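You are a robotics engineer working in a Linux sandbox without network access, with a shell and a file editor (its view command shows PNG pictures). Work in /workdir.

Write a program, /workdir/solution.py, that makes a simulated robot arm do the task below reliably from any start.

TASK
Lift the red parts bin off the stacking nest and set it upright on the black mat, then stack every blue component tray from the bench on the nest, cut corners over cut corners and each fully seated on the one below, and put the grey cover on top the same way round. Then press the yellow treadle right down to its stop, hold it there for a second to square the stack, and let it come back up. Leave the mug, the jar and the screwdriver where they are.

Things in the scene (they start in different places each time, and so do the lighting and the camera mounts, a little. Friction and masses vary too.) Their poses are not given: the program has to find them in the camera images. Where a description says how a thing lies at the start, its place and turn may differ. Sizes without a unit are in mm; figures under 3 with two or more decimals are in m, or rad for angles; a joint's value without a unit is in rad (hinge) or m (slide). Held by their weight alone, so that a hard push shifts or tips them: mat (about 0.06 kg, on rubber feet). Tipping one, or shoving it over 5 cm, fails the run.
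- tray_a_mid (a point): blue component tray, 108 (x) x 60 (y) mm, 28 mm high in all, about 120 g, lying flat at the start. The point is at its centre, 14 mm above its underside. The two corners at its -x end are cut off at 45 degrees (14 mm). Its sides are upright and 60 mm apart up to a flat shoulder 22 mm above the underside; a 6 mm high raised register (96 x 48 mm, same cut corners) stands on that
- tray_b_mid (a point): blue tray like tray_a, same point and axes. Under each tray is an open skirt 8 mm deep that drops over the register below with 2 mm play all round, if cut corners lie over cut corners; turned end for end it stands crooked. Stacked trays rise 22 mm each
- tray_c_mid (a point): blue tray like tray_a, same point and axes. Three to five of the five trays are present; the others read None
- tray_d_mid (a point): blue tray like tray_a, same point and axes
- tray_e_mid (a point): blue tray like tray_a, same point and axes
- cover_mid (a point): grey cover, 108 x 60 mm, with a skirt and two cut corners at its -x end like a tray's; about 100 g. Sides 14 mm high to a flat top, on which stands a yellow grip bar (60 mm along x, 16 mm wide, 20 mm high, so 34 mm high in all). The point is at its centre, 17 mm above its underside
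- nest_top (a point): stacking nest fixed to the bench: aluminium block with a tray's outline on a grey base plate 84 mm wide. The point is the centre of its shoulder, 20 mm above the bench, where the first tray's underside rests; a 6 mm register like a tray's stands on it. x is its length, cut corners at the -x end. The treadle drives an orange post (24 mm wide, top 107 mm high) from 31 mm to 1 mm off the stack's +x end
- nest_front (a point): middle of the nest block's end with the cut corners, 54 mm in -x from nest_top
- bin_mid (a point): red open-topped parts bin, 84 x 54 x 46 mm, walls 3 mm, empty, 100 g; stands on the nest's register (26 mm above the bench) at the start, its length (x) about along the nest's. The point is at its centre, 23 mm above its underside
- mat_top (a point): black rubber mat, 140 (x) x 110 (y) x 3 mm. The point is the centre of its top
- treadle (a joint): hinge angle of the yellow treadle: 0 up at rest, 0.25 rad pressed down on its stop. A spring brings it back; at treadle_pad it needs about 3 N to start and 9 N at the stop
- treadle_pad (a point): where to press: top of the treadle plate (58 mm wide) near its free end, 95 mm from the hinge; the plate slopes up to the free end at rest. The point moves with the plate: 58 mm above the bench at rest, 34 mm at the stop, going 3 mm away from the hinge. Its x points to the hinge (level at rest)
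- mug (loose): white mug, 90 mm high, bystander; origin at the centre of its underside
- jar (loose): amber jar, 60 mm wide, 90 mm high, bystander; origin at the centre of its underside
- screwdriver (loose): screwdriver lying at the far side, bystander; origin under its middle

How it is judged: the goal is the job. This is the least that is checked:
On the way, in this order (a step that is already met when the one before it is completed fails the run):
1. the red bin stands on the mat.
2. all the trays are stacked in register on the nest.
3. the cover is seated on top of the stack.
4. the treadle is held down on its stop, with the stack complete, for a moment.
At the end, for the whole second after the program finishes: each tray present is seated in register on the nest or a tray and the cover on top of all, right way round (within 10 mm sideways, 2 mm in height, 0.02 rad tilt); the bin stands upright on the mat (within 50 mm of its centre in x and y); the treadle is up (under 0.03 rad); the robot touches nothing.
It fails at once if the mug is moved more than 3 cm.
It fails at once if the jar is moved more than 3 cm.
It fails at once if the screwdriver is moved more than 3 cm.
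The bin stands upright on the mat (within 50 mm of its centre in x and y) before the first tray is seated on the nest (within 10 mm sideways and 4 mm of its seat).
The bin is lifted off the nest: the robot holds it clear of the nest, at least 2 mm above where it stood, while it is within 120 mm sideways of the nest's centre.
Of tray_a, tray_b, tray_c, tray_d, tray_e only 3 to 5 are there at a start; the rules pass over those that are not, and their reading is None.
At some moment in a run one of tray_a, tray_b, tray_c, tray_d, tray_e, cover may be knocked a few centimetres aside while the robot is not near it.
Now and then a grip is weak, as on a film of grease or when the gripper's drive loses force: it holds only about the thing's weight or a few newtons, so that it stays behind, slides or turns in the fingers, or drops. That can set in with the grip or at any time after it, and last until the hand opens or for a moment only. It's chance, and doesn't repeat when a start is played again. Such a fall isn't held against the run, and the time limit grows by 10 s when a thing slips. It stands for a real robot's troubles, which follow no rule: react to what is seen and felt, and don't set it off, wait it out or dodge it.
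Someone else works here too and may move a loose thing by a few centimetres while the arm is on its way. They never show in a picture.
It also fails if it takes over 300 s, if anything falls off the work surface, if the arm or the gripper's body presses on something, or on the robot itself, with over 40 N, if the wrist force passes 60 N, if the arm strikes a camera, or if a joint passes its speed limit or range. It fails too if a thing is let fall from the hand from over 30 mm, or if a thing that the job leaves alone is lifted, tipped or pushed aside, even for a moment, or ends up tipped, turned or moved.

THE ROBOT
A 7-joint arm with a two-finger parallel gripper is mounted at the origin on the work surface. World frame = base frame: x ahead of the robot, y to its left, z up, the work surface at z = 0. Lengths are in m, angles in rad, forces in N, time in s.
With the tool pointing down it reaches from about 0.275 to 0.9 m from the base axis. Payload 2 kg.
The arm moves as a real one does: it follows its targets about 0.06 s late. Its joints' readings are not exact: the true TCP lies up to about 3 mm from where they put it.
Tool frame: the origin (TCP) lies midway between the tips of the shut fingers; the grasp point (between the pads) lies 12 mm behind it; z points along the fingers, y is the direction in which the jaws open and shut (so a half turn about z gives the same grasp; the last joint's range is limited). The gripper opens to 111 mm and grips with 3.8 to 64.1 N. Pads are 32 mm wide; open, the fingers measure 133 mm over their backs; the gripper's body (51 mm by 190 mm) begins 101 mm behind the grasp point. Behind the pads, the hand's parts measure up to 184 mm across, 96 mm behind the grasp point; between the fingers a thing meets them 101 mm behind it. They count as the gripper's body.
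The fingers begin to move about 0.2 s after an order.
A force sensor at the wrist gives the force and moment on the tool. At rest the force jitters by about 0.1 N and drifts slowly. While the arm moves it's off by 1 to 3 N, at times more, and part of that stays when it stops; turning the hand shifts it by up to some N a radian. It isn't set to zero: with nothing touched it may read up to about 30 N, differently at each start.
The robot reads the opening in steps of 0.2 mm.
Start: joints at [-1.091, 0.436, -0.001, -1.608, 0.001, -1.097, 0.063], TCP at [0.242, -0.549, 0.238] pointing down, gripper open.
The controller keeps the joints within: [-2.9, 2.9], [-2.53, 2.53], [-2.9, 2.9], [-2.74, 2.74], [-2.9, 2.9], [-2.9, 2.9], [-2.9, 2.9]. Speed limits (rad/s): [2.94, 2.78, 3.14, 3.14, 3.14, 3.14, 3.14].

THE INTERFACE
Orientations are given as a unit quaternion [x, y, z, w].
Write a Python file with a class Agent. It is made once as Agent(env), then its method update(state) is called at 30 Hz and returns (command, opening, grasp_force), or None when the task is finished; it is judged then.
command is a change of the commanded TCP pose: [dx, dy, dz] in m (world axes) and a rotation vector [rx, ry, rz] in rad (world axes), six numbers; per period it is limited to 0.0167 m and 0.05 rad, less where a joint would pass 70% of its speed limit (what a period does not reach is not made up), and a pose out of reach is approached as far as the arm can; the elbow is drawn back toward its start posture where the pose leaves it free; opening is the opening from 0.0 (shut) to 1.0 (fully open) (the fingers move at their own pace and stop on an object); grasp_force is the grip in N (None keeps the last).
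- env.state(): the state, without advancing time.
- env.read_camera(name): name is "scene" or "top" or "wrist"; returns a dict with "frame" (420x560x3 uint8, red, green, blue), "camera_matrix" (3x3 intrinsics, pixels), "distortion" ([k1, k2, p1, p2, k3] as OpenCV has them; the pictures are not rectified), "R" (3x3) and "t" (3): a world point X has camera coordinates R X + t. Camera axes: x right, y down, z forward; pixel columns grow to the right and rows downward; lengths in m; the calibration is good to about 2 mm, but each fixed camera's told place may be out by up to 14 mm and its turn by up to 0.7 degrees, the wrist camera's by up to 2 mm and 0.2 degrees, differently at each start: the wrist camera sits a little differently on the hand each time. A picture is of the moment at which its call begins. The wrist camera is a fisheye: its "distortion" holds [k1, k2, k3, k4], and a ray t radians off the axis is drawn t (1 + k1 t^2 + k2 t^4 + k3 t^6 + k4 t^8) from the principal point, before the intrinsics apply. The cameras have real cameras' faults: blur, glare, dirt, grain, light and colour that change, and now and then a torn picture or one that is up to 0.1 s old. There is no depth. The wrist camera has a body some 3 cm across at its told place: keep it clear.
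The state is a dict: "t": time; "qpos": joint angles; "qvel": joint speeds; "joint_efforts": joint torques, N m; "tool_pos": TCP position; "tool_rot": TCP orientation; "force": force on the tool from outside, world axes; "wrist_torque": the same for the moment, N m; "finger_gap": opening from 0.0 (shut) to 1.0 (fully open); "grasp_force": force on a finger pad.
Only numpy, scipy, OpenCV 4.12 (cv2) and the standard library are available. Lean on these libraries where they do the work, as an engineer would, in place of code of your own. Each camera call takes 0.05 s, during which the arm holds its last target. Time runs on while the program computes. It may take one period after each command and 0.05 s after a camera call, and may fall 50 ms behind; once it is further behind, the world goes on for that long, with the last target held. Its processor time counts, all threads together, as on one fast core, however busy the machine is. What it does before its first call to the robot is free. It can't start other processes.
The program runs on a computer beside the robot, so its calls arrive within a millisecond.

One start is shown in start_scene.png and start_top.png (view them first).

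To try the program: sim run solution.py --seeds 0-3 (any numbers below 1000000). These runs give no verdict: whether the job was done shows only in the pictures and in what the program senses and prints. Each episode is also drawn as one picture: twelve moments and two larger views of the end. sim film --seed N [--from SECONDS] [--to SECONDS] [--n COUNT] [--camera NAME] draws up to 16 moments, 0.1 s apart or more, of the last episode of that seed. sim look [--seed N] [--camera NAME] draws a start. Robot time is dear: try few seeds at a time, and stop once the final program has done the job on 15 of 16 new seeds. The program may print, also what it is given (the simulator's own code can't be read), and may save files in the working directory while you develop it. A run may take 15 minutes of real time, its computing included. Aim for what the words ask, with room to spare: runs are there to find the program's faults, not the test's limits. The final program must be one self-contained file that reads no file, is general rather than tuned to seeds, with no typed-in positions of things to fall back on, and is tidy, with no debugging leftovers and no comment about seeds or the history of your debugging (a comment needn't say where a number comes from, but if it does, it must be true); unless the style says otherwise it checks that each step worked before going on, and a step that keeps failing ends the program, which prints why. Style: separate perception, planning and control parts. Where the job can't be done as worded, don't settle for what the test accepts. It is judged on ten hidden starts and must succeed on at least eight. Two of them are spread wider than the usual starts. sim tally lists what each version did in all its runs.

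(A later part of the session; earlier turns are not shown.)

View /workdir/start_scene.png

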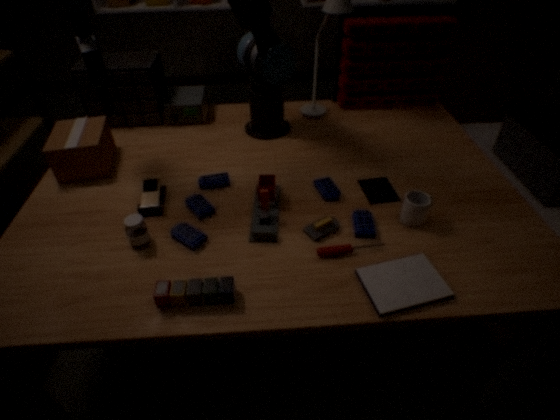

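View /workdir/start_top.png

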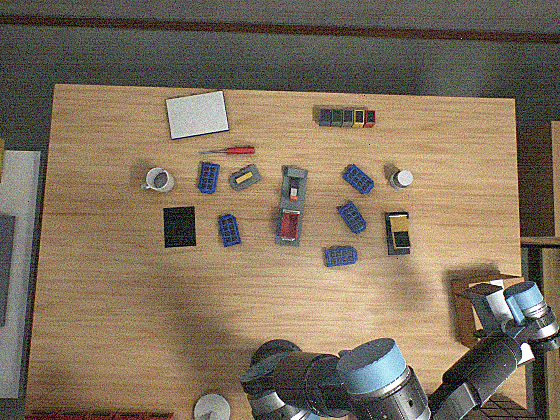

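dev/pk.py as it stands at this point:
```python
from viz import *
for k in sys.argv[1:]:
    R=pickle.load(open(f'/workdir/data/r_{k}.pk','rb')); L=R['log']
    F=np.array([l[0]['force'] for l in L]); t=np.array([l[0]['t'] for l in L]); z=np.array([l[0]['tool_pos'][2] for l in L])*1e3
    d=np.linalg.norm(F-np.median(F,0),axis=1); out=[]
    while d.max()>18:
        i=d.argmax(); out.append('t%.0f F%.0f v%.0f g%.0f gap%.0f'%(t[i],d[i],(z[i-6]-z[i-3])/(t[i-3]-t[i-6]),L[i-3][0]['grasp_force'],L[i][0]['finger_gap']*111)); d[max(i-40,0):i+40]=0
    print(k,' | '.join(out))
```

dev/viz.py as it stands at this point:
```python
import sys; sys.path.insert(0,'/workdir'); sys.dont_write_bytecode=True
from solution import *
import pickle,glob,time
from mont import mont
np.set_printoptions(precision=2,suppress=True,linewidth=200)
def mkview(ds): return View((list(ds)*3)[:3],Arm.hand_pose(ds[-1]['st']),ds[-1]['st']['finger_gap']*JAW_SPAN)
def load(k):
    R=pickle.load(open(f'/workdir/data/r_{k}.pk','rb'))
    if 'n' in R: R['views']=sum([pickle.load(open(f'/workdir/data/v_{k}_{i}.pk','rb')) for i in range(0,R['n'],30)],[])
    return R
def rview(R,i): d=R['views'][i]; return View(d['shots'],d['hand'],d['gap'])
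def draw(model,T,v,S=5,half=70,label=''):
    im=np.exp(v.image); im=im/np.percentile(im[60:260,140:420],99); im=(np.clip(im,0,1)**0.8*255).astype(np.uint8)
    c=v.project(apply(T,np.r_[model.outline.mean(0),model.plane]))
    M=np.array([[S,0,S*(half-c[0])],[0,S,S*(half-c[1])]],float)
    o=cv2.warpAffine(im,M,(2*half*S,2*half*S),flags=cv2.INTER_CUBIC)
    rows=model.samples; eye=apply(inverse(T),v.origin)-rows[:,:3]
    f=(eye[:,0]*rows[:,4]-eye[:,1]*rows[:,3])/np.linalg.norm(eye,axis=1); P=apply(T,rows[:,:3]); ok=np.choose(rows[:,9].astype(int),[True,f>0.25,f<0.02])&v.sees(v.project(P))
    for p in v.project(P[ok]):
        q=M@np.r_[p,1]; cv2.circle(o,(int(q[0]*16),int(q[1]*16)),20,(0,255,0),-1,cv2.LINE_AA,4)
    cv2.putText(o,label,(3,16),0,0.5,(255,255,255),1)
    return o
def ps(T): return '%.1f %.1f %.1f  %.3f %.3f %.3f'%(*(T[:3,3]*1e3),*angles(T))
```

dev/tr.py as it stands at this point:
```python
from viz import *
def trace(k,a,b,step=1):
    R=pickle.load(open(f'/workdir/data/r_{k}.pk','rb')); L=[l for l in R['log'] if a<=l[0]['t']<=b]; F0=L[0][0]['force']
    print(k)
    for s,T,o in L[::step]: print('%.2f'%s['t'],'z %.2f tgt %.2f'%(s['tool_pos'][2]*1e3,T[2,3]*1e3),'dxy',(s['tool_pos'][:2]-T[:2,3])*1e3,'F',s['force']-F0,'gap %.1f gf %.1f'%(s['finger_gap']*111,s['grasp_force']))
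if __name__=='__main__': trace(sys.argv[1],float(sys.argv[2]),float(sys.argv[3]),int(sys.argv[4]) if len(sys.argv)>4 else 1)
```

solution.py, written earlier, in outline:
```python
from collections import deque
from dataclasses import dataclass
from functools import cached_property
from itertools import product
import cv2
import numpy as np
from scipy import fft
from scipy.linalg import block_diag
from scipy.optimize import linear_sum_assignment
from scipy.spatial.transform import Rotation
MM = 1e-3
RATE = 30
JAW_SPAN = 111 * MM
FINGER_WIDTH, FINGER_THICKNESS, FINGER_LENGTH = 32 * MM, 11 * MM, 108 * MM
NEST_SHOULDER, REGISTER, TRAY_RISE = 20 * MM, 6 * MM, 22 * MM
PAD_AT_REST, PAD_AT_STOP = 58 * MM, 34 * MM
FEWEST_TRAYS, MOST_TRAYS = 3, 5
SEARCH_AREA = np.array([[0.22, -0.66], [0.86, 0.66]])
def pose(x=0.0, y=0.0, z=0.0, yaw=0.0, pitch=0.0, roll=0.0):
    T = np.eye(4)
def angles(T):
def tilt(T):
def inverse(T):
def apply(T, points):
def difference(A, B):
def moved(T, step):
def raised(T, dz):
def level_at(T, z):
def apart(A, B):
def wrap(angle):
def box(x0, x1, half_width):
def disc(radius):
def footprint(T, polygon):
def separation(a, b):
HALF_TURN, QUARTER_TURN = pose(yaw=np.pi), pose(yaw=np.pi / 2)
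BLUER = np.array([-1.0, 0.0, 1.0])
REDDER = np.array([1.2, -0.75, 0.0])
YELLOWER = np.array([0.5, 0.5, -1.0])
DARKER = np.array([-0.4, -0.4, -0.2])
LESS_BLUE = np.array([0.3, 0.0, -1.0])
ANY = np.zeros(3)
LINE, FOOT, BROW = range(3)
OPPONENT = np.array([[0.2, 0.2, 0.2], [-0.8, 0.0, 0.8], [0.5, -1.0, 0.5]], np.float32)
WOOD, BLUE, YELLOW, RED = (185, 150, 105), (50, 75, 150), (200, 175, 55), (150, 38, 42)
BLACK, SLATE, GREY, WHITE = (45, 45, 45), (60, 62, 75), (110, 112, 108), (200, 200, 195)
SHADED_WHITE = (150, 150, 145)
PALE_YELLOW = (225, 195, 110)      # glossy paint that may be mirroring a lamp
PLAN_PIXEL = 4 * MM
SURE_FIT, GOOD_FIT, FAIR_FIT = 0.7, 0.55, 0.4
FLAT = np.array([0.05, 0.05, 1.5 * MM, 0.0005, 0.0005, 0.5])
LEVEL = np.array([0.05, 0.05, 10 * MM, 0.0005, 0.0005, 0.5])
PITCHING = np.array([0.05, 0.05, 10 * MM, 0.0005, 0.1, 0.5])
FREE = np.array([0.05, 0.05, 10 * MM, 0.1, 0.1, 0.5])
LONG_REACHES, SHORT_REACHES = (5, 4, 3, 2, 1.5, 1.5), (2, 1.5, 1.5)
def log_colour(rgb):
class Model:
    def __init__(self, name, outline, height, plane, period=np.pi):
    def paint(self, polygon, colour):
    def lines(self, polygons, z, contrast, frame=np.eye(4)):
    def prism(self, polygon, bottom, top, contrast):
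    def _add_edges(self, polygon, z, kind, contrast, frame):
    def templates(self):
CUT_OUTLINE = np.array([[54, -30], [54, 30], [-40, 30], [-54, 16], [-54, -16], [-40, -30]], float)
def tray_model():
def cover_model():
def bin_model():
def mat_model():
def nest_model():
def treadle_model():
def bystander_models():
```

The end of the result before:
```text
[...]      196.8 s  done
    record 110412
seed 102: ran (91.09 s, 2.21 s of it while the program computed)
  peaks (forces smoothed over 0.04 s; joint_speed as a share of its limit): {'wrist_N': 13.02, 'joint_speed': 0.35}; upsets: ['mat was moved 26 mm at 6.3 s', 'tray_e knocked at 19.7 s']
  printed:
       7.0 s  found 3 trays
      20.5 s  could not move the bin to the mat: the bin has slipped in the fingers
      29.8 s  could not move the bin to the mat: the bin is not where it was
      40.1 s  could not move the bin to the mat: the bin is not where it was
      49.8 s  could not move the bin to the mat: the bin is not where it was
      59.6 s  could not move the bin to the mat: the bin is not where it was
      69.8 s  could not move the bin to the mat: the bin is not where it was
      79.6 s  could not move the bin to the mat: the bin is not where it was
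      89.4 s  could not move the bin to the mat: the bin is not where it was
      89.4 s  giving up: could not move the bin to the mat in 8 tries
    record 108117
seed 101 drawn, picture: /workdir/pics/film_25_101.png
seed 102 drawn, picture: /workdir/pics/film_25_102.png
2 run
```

```bash
cd /workdir && head -60 data/r_108117.txt; echo; sed -n '/bin stands/,$p' data/r_125292.txt; echo;  sed -n '/level 4/,/level 5/p' data/r_110412.txt; cd dev; python3 pk.py 125292 110412 108117
```

View /workdir/pics/film_25_102.png

```text
   7.0 v3   detect bin 573.0 57.0 26.3  -0.088 -0.000 0.000 s0.62
   7.0 v3   detect mat 361.3 422.9 -11.7  -0.060 0.000 -0.000 s0.69
   7.0 v3   detect treadle 470.5 -353.2 0.5  -0.027 -0.000 0.000 s0.80
   7.0 v3   detect cover 458.5 287.9 -0.4  0.112 -0.000 -0.000 s0.93
   7.0 v3   detect tray 648.2 196.4 -0.3  1.551 -0.000 0.000 s0.93
   7.0 v3   detect tray 327.9 -285.5 -0.1  -2.926 -0.000 0.000 s0.89
   7.0 v3   detect tray 612.1 -189.0 1.5  0.786 0.000 -0.000 s0.82
   7.0 v3   find_nest nest 573.7 58.7 -1.5  -0.057 -0.000 0.000 s0.52
   7.0 v3   find_bystanders mug 684.0 388.0 0.0  0.000 -0.000 0.000 s1.41
   7.0 v3   find_bystanders jar 664.0 -432.0 0.0  0.000 -0.000 0.000 s1.49
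   7.0 v3   find_bystanders screwdriver 848.0 -28.0 0.0  1.571 -0.000 0.000 s1.55
   7.0 v3 found 3 trays   [nest 573.7 58.7 -1.5  -0.057 -0.000 0.000 s0.52]
  10.1 v4   fit_resting bin 570.8 58.5 25.7  3.051 0.000 0.000 s0.99
  17.2 v6   held bin 0.4 1.8 -19.6  3.090 0.000 0.000 s0.78
  17.2 v6   route h 65 n 1
  20.5 v7   held bin 9.5 1.1 -5.1  3.136 0.463 -0.004 s0.81
  20.5 v7 could not move the bin to the mat: the bin has slipped in the fingers   [nest 573.7 58.7 -1.5  -0.057 -0.000 0.000 s0.52]
  21.0 v7   route h 70 n 1
  24.9 v7   lower -> 24.70
  29.8 v8 could not move the bin to the mat: the bin is not where it was   [nest 573.7 58.7 -1.5  -0.057 -0.000 0.000 s0.52]
  37.2 v11   detect bin 329.9 226.6 -1.0  2.175 0.000 -0.000 s0.87
  40.1 v12 could not move the bin to the mat: the bin is not where it was   [nest 573.7 58.7 -1.5  -0.057 -0.000 0.000 s0.52]
  46.9 v15   detect bin 329.2 225.8 -0.5  2.180 0.000 0.000 s0.68
  49.8 v16 could not move the bin to the mat: the bin is not where it was   [nest 573.7 58.7 -1.5  -0.057 -0.000 0.000 s0.52]
  56.8 v19   detect bin 330.1 225.9 0.3  2.176 -0.000 0.000 s0.72
  59.6 v20 could not move the bin to the mat: the bin is not where it was   [nest 573.7 58.7 -1.5  -0.057 -0.000 0.000 s0.52]
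  67.0 v23   detect bin 330.0 226.7 -1.2  2.174 0.000 -0.000 s0.86
  69.8 v24 could not move the bin to the mat: the bin is not where it was   [nest 573.7 58.7 -1.5  -0.057 -0.000 0.000 s0.52]
  76.7 v27   detect bin 329.4 225.9 -0.3  2.178 0.000 0.000 s0.68
  79.6 v28 could not move the bin to the mat: the bin is not where it was   [nest 573.7 58.7 -1.5  -0.057 -0.000 0.000 s0.52]
  86.7 v31   detect bin 330.1 225.9 0.3  2.174 -0.000 0.000 s0.71
  89.4 v32 could not move the bin to the mat: the bin is not where it was   [nest 573.7 58.7 -1.5  -0.057 -0.000 0.000 s0.52]
  89.4 v32 giving up: could not move the bin to the mat in 8 tries   [nest 573.7 58.7 -1.5  -0.057 -0.000 0.000 s0.52]

  27.1 v8 the bin stands on the mat   [nest 573.9 -23.6 1.1  0.048 -0.000 0.000 s0.52]
  34.9 v11   detect tray 612.8 -168.3 1.6  2.991 -0.000 0.000 s0.95
  34.9 v11   detect cover 496.7 -207.3 0.4  -3.011 0.000 -0.000 s0.92
  41.4 v13   held tray -0.1 -0.1 -6.1  3.141 0.000 -0.000 s0.95
  41.4 v13   route h 52 n 1
  48.3 v13   lower -> 1.39
  54.1 v14   detect tray 411.1 -97.3 0.6  -2.450 -0.000 0.000 s0.98
  54.1 v14   detect tray 498.5 -202.6 -0.6  -3.011 -0.000 -0.000 s0.58
  54.1 v14   detect cover 502.4 -206.1 -0.1  -3.007 0.000 -0.000 s0.93
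  60.7 v16   held tray -0.7 -0.0 -6.1  -0.003 -0.000 -0.000 s0.96
  60.7 v16   route h 52 n 1
  64.4 v17   held tray -0.8 -0.0 -6.0  -0.002 -0.000 0.000 s0.95
  70.0 v17   lower -> -5.09
  71.4 v17 could not stack the next part: the tray gave way in the fingers   [nest 575.6 -22.5 0.8  0.049 -0.000 0.000 s0.90]
  73.5 v18   fit_resting tray 575.9 -22.9 22.3  0.047 -0.000 -0.000 s0.96
  80.0 v20   held tray -0.3 -0.1 -6.5  -0.001 -0.000 -0.000 s0.95
  80.0 v20   route h 45 n 1
  81.9 v21   held tray -0.3 -0.1 -6.5  -0.003 -0.000 -0.000 s0.95
  86.7 v21   lower -> 0.92
  88.5 v22   fit_resting tray 575.5 -22.9 21.0  0.050 -0.000 0.000 s0.96
  88.5 v22   register -0.2 -0.4 0.1  0.002 -0.000 0.000 s0.96 -> True
  88.5 v22 tray seated at level 1   [nest 575.6 -22.5 0.8  0.049 -0.000 0.000 s0.90]
  92.7 v23   detect cover 501.1 -206.8 1.1  -3.012 0.000 -0.000 s0.83
  92.7 v23 could not stack the next part: the tray is not where it was   [nest 575.6 -22.5 0.8  0.049 -0.000 0.000 s0.90]
  98.9 v24   detect tray 611.4 217.4 0.7  3.088 0.000 0.000 s0.96
 105.7 v26   held tray 0.7 0.1 -5.1  0.001 -0.000 0.000 s0.95
 105.7 v26   route h 17 n 1
 110.0 v27   held tray 0.6 -0.0 -5.3  -0.000 -0.000 0.000 s0.95
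 110.0 v27   register 0.3 0.2 0.7  -0.002 -0.000 0.000 s0.96 -> True
 114.4 v27   lower -> 1.34
 116.3 v28   fit_resting tray 575.8 -23.3 42.7  0.051 -0.000 -0.000 s0.96
 116.3 v28   register 0.2 -0.7 -0.2  0.000 -0.000 -0.000 s0.96 -> True
 116.3 v28 tray seated at level 2   [nest 575.6 -22.5 0.8  0.049 -0.000 0.000 s0.90]
 119.6 v29   detect tray 360.4 304.9 0.9  -0.307 -0.000 -0.000 s0.98
 126.1 v31   held tray -0.4 -0.1 -6.7  -0.002 0.000 0.000 s0.90
 126.1 v31   route h 19 n 1
 129.2 v32   held tray -0.4 -0.1 -6.6  -0.002 -0.000 0.000 s0.93
 129.2 v32   register 0.9 0.3 1.1  -0.001 -0.000 0.000 s0.81 -> True
 133.9 v32   lower -> 1.23
 135.7 v33   fit_resting tray 575.3 -23.2 65.2  0.051 -0.000 0.000 s0.95
 135.7 v33   register -0.3 -0.3 0.3  0.000 -0.000 0.000 s0.95 -> True
 135.7 v33 tray seated at level 3   [nest 575.6 -22.5 0.8  0.049 -0.000 0.000 s0.90]
 145.9 v37   detect cover 501.3 -206.8 1.2  -3.012 0.000 -0.000 s0.85
 152.3 v39   held cover -0.0 0.0 -18.2  -0.000 -0.033 0.000 s0.84
 152.3 v39   route h 30 n 1
 157.0 v40   held cover -1.1 0.0 -18.4  0.000 0.000 0.000 s0.72
 157.0 v40   register 0.4 0.2 0.5  0.002 -0.000 -0.000 s0.96 -> True
 158.0 v40 INJECT drop of cover at 3 mm, z 122   [nest 575.6 -22.5 0.8  0.049 -0.000 0.000 s0.90]
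 158.5 v40 could not stack the next part: it slipped out of the fingers   [nest 575.6 -22.5 0.8  0.049 -0.000 0.000 s0.90]
 161.3 v41   detect cover 575.6 -23.0 91.1  0.052 -0.031 0.041 s0.75
 161.3 v41   fit_resting cover 575.7 -23.0 91.2  0.052 -0.031 0.041 s0.76
 161.3 v41   detect cover 575.7 -22.8 92.2  0.052 -0.034 0.056 s0.84
 161.3 v41   fit_resting cover 575.8 -22.8 92.3  0.052 -0.034 0.056 s0.84
 161.3 v41   detect cover 575.8 -22.8 92.3  0.052 -0.034 0.056 s0.84
 161.3 v41   fit_resting cover 575.8 -22.8 92.3  0.052 -0.034 0.056 s0.84
 161.3 v41   detect cover 575.8 -22.8 92.3  0.052 -0.034 0.056 s0.84
 161.3 v41   fit_resting cover 575.8 -22.8 92.3  0.052 -0.034 0.056 s0.84
 163.1 v42   fit_resting cover 576.4 -22.5 94.8  -3.092 0.045 -0.071 s0.83
 165.7 v43 could not stack the next part: the cover has moved   [nest 575.6 -22.5 0.8  0.049 -0.000 0.000 s0.90]
 167.9 v44   fit_resting cover 576.3 -22.5 94.7  0.051 -0.039 0.068 s0.82
 174.3 v46   held cover 0.7 0.4 -17.0  -0.001 -0.000 -0.000 s0.68
 174.3 v46   route h 123 n 1
 176.3 v47   held cover -2.3 -0.6 -21.8  -0.001 -0.000 -0.000 s0.69
 176.3 v47 could not stack the next part: the cover has slipped in the fingers   [nest 575.6 -22.5 0.8  0.049 -0.000 0.000 s0.90]
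 176.7 v47   route h 34 n 1
 182.4 v47   lower -> 1.97
 185.7 v48   detect cover 507.1 -190.7 1.2  0.004 -0.000 0.000 s0.79
 191.9 v50   held cover -0.2 -0.0 -17.4  0.001 -0.000 0.000 s0.70
 191.9 v50   route h 30 n 1
 194.3 v51   held cover -0.5 -0.0 -18.0  0.001 -0.000 0.000 s0.69
 194.3 v51   register -0.2 -0.1 0.6  0.003 -0.000 -0.000 s0.97 -> True
 199.0 v51   lower -> 0.91
 202.1 v52   fit_resting cover 576.0 -22.9 89.8  0.047 -0.000 0.000 s0.73
 202.1 v52   register 0.4 -0.2 2.8  -0.004 -0.000 0.000 s0.73 -> True
 202.1 v52 cover seated at level 4   [nest 575.6 -22.5 0.8  0.049 -0.000 0.000 s0.90]
 215.9 v54 treadle held on its stop with 19 N   [nest 575.6 -22.5 0.8  0.049 -0.000 0.000 s0.90]
 218.0 v55   fit_resting cover 575.7 -23.2 90.0  0.043 -0.000 -0.000 s0.71
 218.0 v55   register -0.3 -0.3 0.2  -0.004 0.000 -0.000 s0.71 -> True
 218.0 v55 done   [nest 575.6 -22.5 0.8  0.049 -0.000 0.000 s0.90]

 118.9 v30 tray seated at level 4   [nest 598.7 122.5 1.0  0.091 -0.000 -0.000 s0.83]
 121.4 v31   detect tray 335.5 -290.9 0.1  2.374 -0.000 -0.000 s0.94
 128.0 v33   held tray 0.1 -0.3 -5.5  -3.140 0.000 -0.000 s0.93
 128.0 v33   route h 20 n 1
 135.4 v33   lower -> 1.71
 141.2 v34   detect tray 331.5 -295.3 0.0  1.667 0.000 0.000 s0.98
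 148.1 v36   held tray 1.0 -0.3 -5.4  0.001 -0.000 0.000 s0.92
 148.1 v36   route h 20 n 1
 153.5 v37   held tray 0.9 -0.4 -5.4  0.001 -0.000 0.000 s0.93
 153.5 v37   register -0.4 0.3 0.1  -0.000 -0.000 -0.000 s0.94 -> True
 158.0 v37   lower -> 0.55
 159.9 v38   fit_resting tray 598.9 122.3 109.5  0.096 -0.000 0.000 s0.94
 159.9 v38   register 0.2 -0.2 -0.3  0.003 -0.000 0.000 s0.94 -> True
 159.9 v38 tray seated at level 5   [nest 598.7 122.5 1.0  0.091 -0.000 -0.000 s0.83]
125292 t48 F26 v7 g35 gap60 | t212 F21 v0 g10 gap0
110412 t135 F22 v7 g35 gap60 | t190 F22 v0 g10 gap0
108117
```

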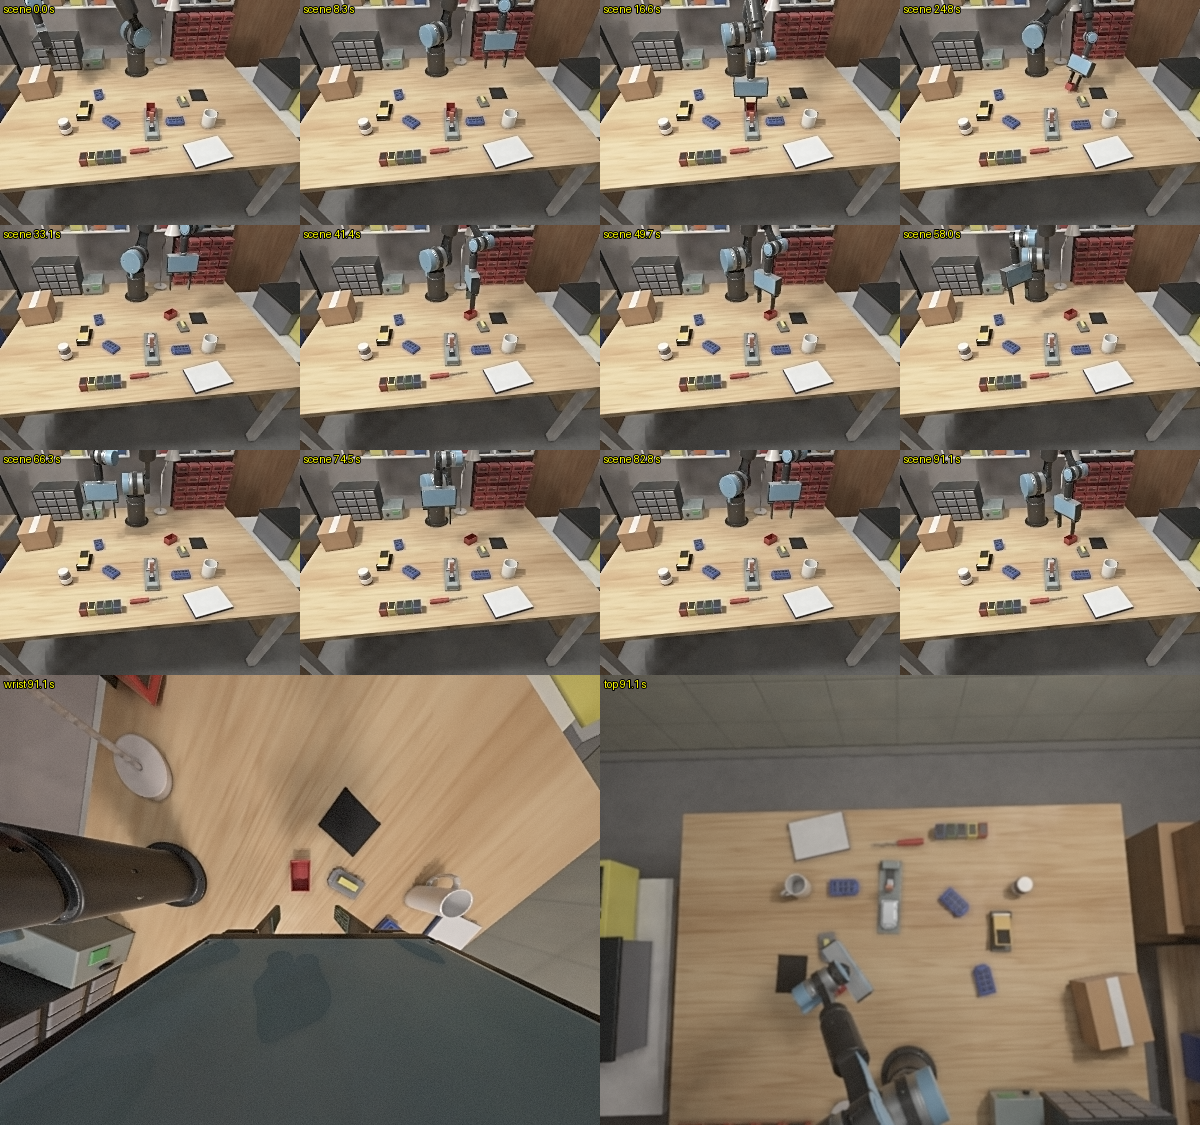

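```bash
cd /workdir/dev && cat > t16.py <<'E'
from viz import *
import solution
R=load(108117); ims=[]
v=rview(R,7); g=pose(.0004,.0018,-.0196,3.09); g2=pose(.0095,.0011,-.0051,3.136,.463)
v6=rview(R,6)
ims+=[draw(BIN,v6.hand@g,v6,S=4,half=60,label='6'),draw(BIN,v.hand@g,v,S=4,half=60,label='7 start'),draw(BIN,v.hand@g2,v,S=4,half=60,label='7 turned')]
f=refit(BIN,v.hand@g,[v],LEVEL); print(ps(inverse(v.hand)@f.pose),f.score)
T=pose(.330,.226,0,2.176)
for i in (8,12,16):
    v=rview(R,i); ims.append(draw(BIN,T,v,S=4,half=60,label=str(i)))
    print(i,[(ps(p),round(m,2)) for p,m in candidates(BIN,[v],around(T,.18),0,4)], fit(BIN,T,[v]).score)
cv2.imwrite('/tmp/a.png',np.vstack([np.hstack(ims[:3]),np.hstack(ims[3:])])[...,::-1])
E
python3 t16.py; python3 tr.py 108117 16.5 25.5 6; grep -h "held bin" ../data/*.txt ../data/old/*.txt
```

View /tmp/a.png

```text
0.4 -0.0 -21.2  3.136 -0.000 0.000 0.6639340934488366
8 [] 0.8337319071845788
12 [('322.0 242.0 0.0  2.094 -0.000 0.000', np.float32(0.43))] 0.7745226149588308
16 [('322.0 242.0 0.0  2.094 -0.000 0.000', np.float32(0.43))] 0.7754099724038543
108117
16.52 z 44.42 tgt 46.07 dxy [-0.36 -0.09] F [0. 0. 0.] gap 53.8 gf 35.0
16.72 z 49.38 tgt 51.59 dxy [-0.75 -0.17] F [-0.04 -0.08  0.24] gap 53.8 gf 35.0
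16.92 z 56.12 tgt 57.11 dxy [0.02 0.  ] F [ 0.13  0.24 -0.07] gap 53.8 gf 35.0
17.12 z 59.19 tgt 58.59 dxy [0.25 0.03] F [-0.04 -0.1  -0.09] gap 53.8 gf 35.0
17.47 z 59.19 tgt 59.50 dxy [-0.01 -0.02] F [-0.31  0.16 -0.05] gap 53.8 gf 35.0
17.67 z 60.61 tgt 62.22 dxy [-0.57 -0.19] F [-0.17  0.13 -0.  ] gap 53.8 gf 35.0
17.87 z 64.21 tgt 64.88 dxy [-0.1  -0.04] F [-0.26  0.2   0.06] gap 53.8 gf 35.0
18.07 z 65.74 tgt 65.39 dxy [ 0.52 -0.71] F [-0.4  -0.17  0.2 ] gap 53.8 gf 35.0
18.27 z 65.27 tgt 65.39 dxy [ 1.97 -4.61] F [0.15 0.02 0.41] gap 53.8 gf 35.0
18.47 z 65.40 tgt 65.39 dxy [ 3.23 -6.5 ] F [ 1.08 -1.35  0.69] gap 53.8 gf 35.0
18.67 z 65.65 tgt 65.39 dxy [ 3.46 -6.7 ] F [-0.55  0.29  0.71] gap 53.8 gf 35.0
18.87 z 65.85 tgt 65.39 dxy [ 3.49 -6.49] F [-0.18 -0.37  1.05] gap 53.8 gf 35.0
19.07 z 65.81 tgt 65.39 dxy [ 3.48 -6.55] F [ 0.37  0.1  -0.59] gap 53.8 gf 35.0
19.27 z 65.82 tgt 65.39 dxy [ 3.5  -6.57] F [ 0.02  0.   -0.2 ] gap 53.8 gf 35.0
19.47 z 65.82 tgt 65.39 dxy [ 3.52 -6.59] F [0.51 0.16 0.3 ] gap 53.8 gf 35.0
19.67 z 65.83 tgt 65.39 dxy [ 3.54 -6.6 ] F [ 0.26 -0.01  0.45] gap 53.8 gf 35.0
19.87 z 65.82 tgt 65.39 dxy [ 3.72 -5.96] F [ 1.01  0.07 -0.33] gap 53.8 gf 35.0
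20.07 z 65.91 tgt 65.39 dxy [ 2.04 -2.64] F [ 0.12 -0.28  0.09] gap 53.8 gf 35.0
20.27 z 66.27 tgt 65.39 dxy [-0.2   0.14] F [-0.24  0.4   0.23] gap 53.8 gf 35.0
20.47 z 66.16 tgt 65.39 dxy [-0.08  0.07] F [ 0.11 -0.05  0.18] gap 53.8 gf 35.0
20.82 z 65.47 tgt 65.39 dxy [-0.27  0.02] F [-0.37  0.32  0.08] gap 53.8 gf 35.0
21.02 z 65.42 tgt 65.46 dxy [ 0.05 -0.35] F [-0.14 -0.02  0.15] gap 53.8 gf 35.0
21.22 z 66.28 tgt 66.91 dxy [0.02 0.49] F [-0.05  0.02  0.19] gap 53.8 gf 35.0
21.42 z 67.75 tgt 68.58 dxy [-0.14 -0.  ] F [-0.15  0.13  0.21] gap 53.8 gf 35.0
21.62 z 69.18 tgt 69.55 dxy [-0.08 -0.03] F [0.07 0.17 0.31] gap 53.8 gf 35.0
21.82 z 69.73 tgt 69.55 dxy [3.02 0.96] F [0.15 0.75 0.34] gap 53.8 gf 35.0
22.02 z 69.37 tgt 69.55 dxy [5.15 1.92] F [0.4  0.05 0.08] gap 53.8 gf 35.0
22.22 z 69.88 tgt 69.55 dxy [6.51 3.04] F [ 0.57  0.17 -0.04] gap 53.8 gf 35.0
22.42 z 71.15 tgt 69.55 dxy [5.87 4.48] F [-0.06 -0.45 -0.33] gap 53.8 gf 35.0
22.62 z 70.78 tgt 69.55 dxy [5.29 5.  ] F [-0.33  0.46  0.55] gap 53.8 gf 35.0
22.82 z 70.14 tgt 69.55 dxy [1.76 4.17] F [-1.16  0.02  0.07] gap 53.8 gf 35.0
23.02 z 69.81 tgt 69.55 dxy [-0.46  2.52] F [-0.61 -0.18  0.29] gap 53.8 gf 35.0
23.22 z 69.59 tgt 67.91 dxy [ 0.08 -0.26] F [-0.16 -0.2   0.75] gap 53.8 gf 35.0
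23.42 z 61.86 tgt 58.84 dxy [1.16 0.01] F [ 0.22 -0.01  0.43] gap 53.8 gf 35.0
23.62 z 50.83 tgt 49.03 dxy [ 0.1  -0.48] F [-0.36 -0.14 -0.11] gap 53.8 gf 35.0
23.82 z 44.24 tgt 44.83 dxy [-0.3  -0.73] F [-0.11  0.03 -0.03] gap 53.8 gf 35.0
24.02 z 44.72 tgt 44.73 dxy [-0.47 -0.87] F [ 0.14 -0.27  0.08] gap 53.8 gf 35.0
24.22 z 43.97 tgt 42.63 dxy [0.02 0.31] F [-0.24  0.16  0.36] gap 53.8 gf 35.0
24.42 z 40.32 tgt 39.69 dxy [-0.14 -0.18] F [0.24 0.12 0.13] gap 53.8 gf 35.0
24.62 z 37.40 tgt 36.76 dxy [-0.09 -0.11] F [-0.28 -0.18  0.34] gap 53.8 gf 35.0
24.82 z 34.53 tgt 33.83 dxy [-0.07 -0.04] F [0.25 0.   0.37] gap 53.8 gf 35.0
25.02 z 33.80 tgt 33.83 dxy [ 0.26 -0.28] F [0.23 0.31 3.8 ] gap 53.8 gf 35.0
25.22 z 33.90 tgt 33.83 dxy [-0.1  -0.06] F [-0.16  0.2   1.22] gap 69.7 gf 0.0
25.42 z 33.84 tgt 33.83 dxy [-0.07 -0.08] F [-0.2   0.34  1.23] gap 75.7 gf 0.0
  17.2 v6   held bin 0.4 1.8 -19.6  3.090 0.000 0.000 s0.78
  20.5 v7   held bin 9.5 1.1 -5.1  3.136 0.463 -0.004 s0.81
  16.6 v6   held bin 0.4 0.1 -23.3  0.005 -0.000 0.000 s0.90
  20.0 v7   held bin 0.4 0.1 -16.7  -0.009 0.000 -0.000 s0.89
  16.9 v6   held bin 0.3 0.3 -20.5  -0.007 0.000 0.000 s0.85
  19.2 v7   held bin 0.3 -0.1 -20.3  0.007 0.000 0.000 s0.91
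  16.5 v6   held bin 0.3 0.3 -17.3  3.129 -0.000 0.000 s0.88
  19.4 v7   held bin 0.3 -0.2 -18.0  3.138 -0.000 0.000 s0.95
  16.7 v6   held bin 0.3 -0.5 -19.4  3.129 -0.000 -0.000 s0.91
  19.0 v7   held bin 0.3 -0.5 -19.1  3.133 -0.000 0.000 s0.88
  31.2 v8   held bin -0.0 0.3 -20.3  -0.005 0.000 0.000 s0.90
  34.2 v9   held bin -0.0 0.3 -20.2  0.001 0.000 -0.000 s0.94
  16.8 v6   held bin 0.4 -0.3 -20.4  -0.002 0.000 0.000 s0.98
  34.4 v9   held bin 0.0 -0.5 -20.6  0.002 -0.000 0.000 s0.91
  38.7 v10   held bin 0.0 -0.3 -19.1  -0.003 0.000 -0.000 s0.94
  17.1 v6   held bin 1.2 -0.6 -15.2  -3.135 -0.000 0.000 s0.91
  20.3 v7   held bin 2.6 -1.8 -8.7  -3.123 0.000 -0.000 s0.90
  34.6 v10   held bin 0.7 -1.6 -10.9  -3.137 -0.000 -0.000 s0.78
  36.5 v11   held bin 0.9 -1.7 -9.8  -3.132 0.000 -0.000 s0.83
  50.8 v14   held bin 1.6 -1.8 -25.6  -3.136 0.000 -0.000 s0.74
  59.8 v17   held bin -3.4 -1.4 -18.9  -3.139 0.000 -0.000 s0.80
  61.7 v18   held bin -0.5 -1.3 -18.3  3.138 0.000 -0.000 s0.91
  16.9 v6   held bin 0.4 -0.3 -20.3  -0.003 0.000 0.000 s0.97
  19.0 v7   held bin 0.4 -0.2 -24.6  -0.054 0.000 0.000 s0.55
  32.6 v11   held bin 0.4 0.0 -19.0  -0.004 -0.000 -0.000 s0.99
  35.8 v12   held bin 0.4 -0.1 -20.4  -0.006 0.000 0.000 s0.99
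  21.4 v8   held bin -3.5 -0.8 -19.1  -3.138 0.000 0.000 s0.92
  23.8 v9   held bin -3.2 -0.4 -18.0  3.141 0.000 -0.000 s0.85
  16.9 v6   held bin 0.5 -0.6 -18.0  0.006 -0.000 -0.000 s0.90
  19.6 v7   held bin 0.5 -0.6 -17.9  0.002 -0.000 -0.000 s0.98
```

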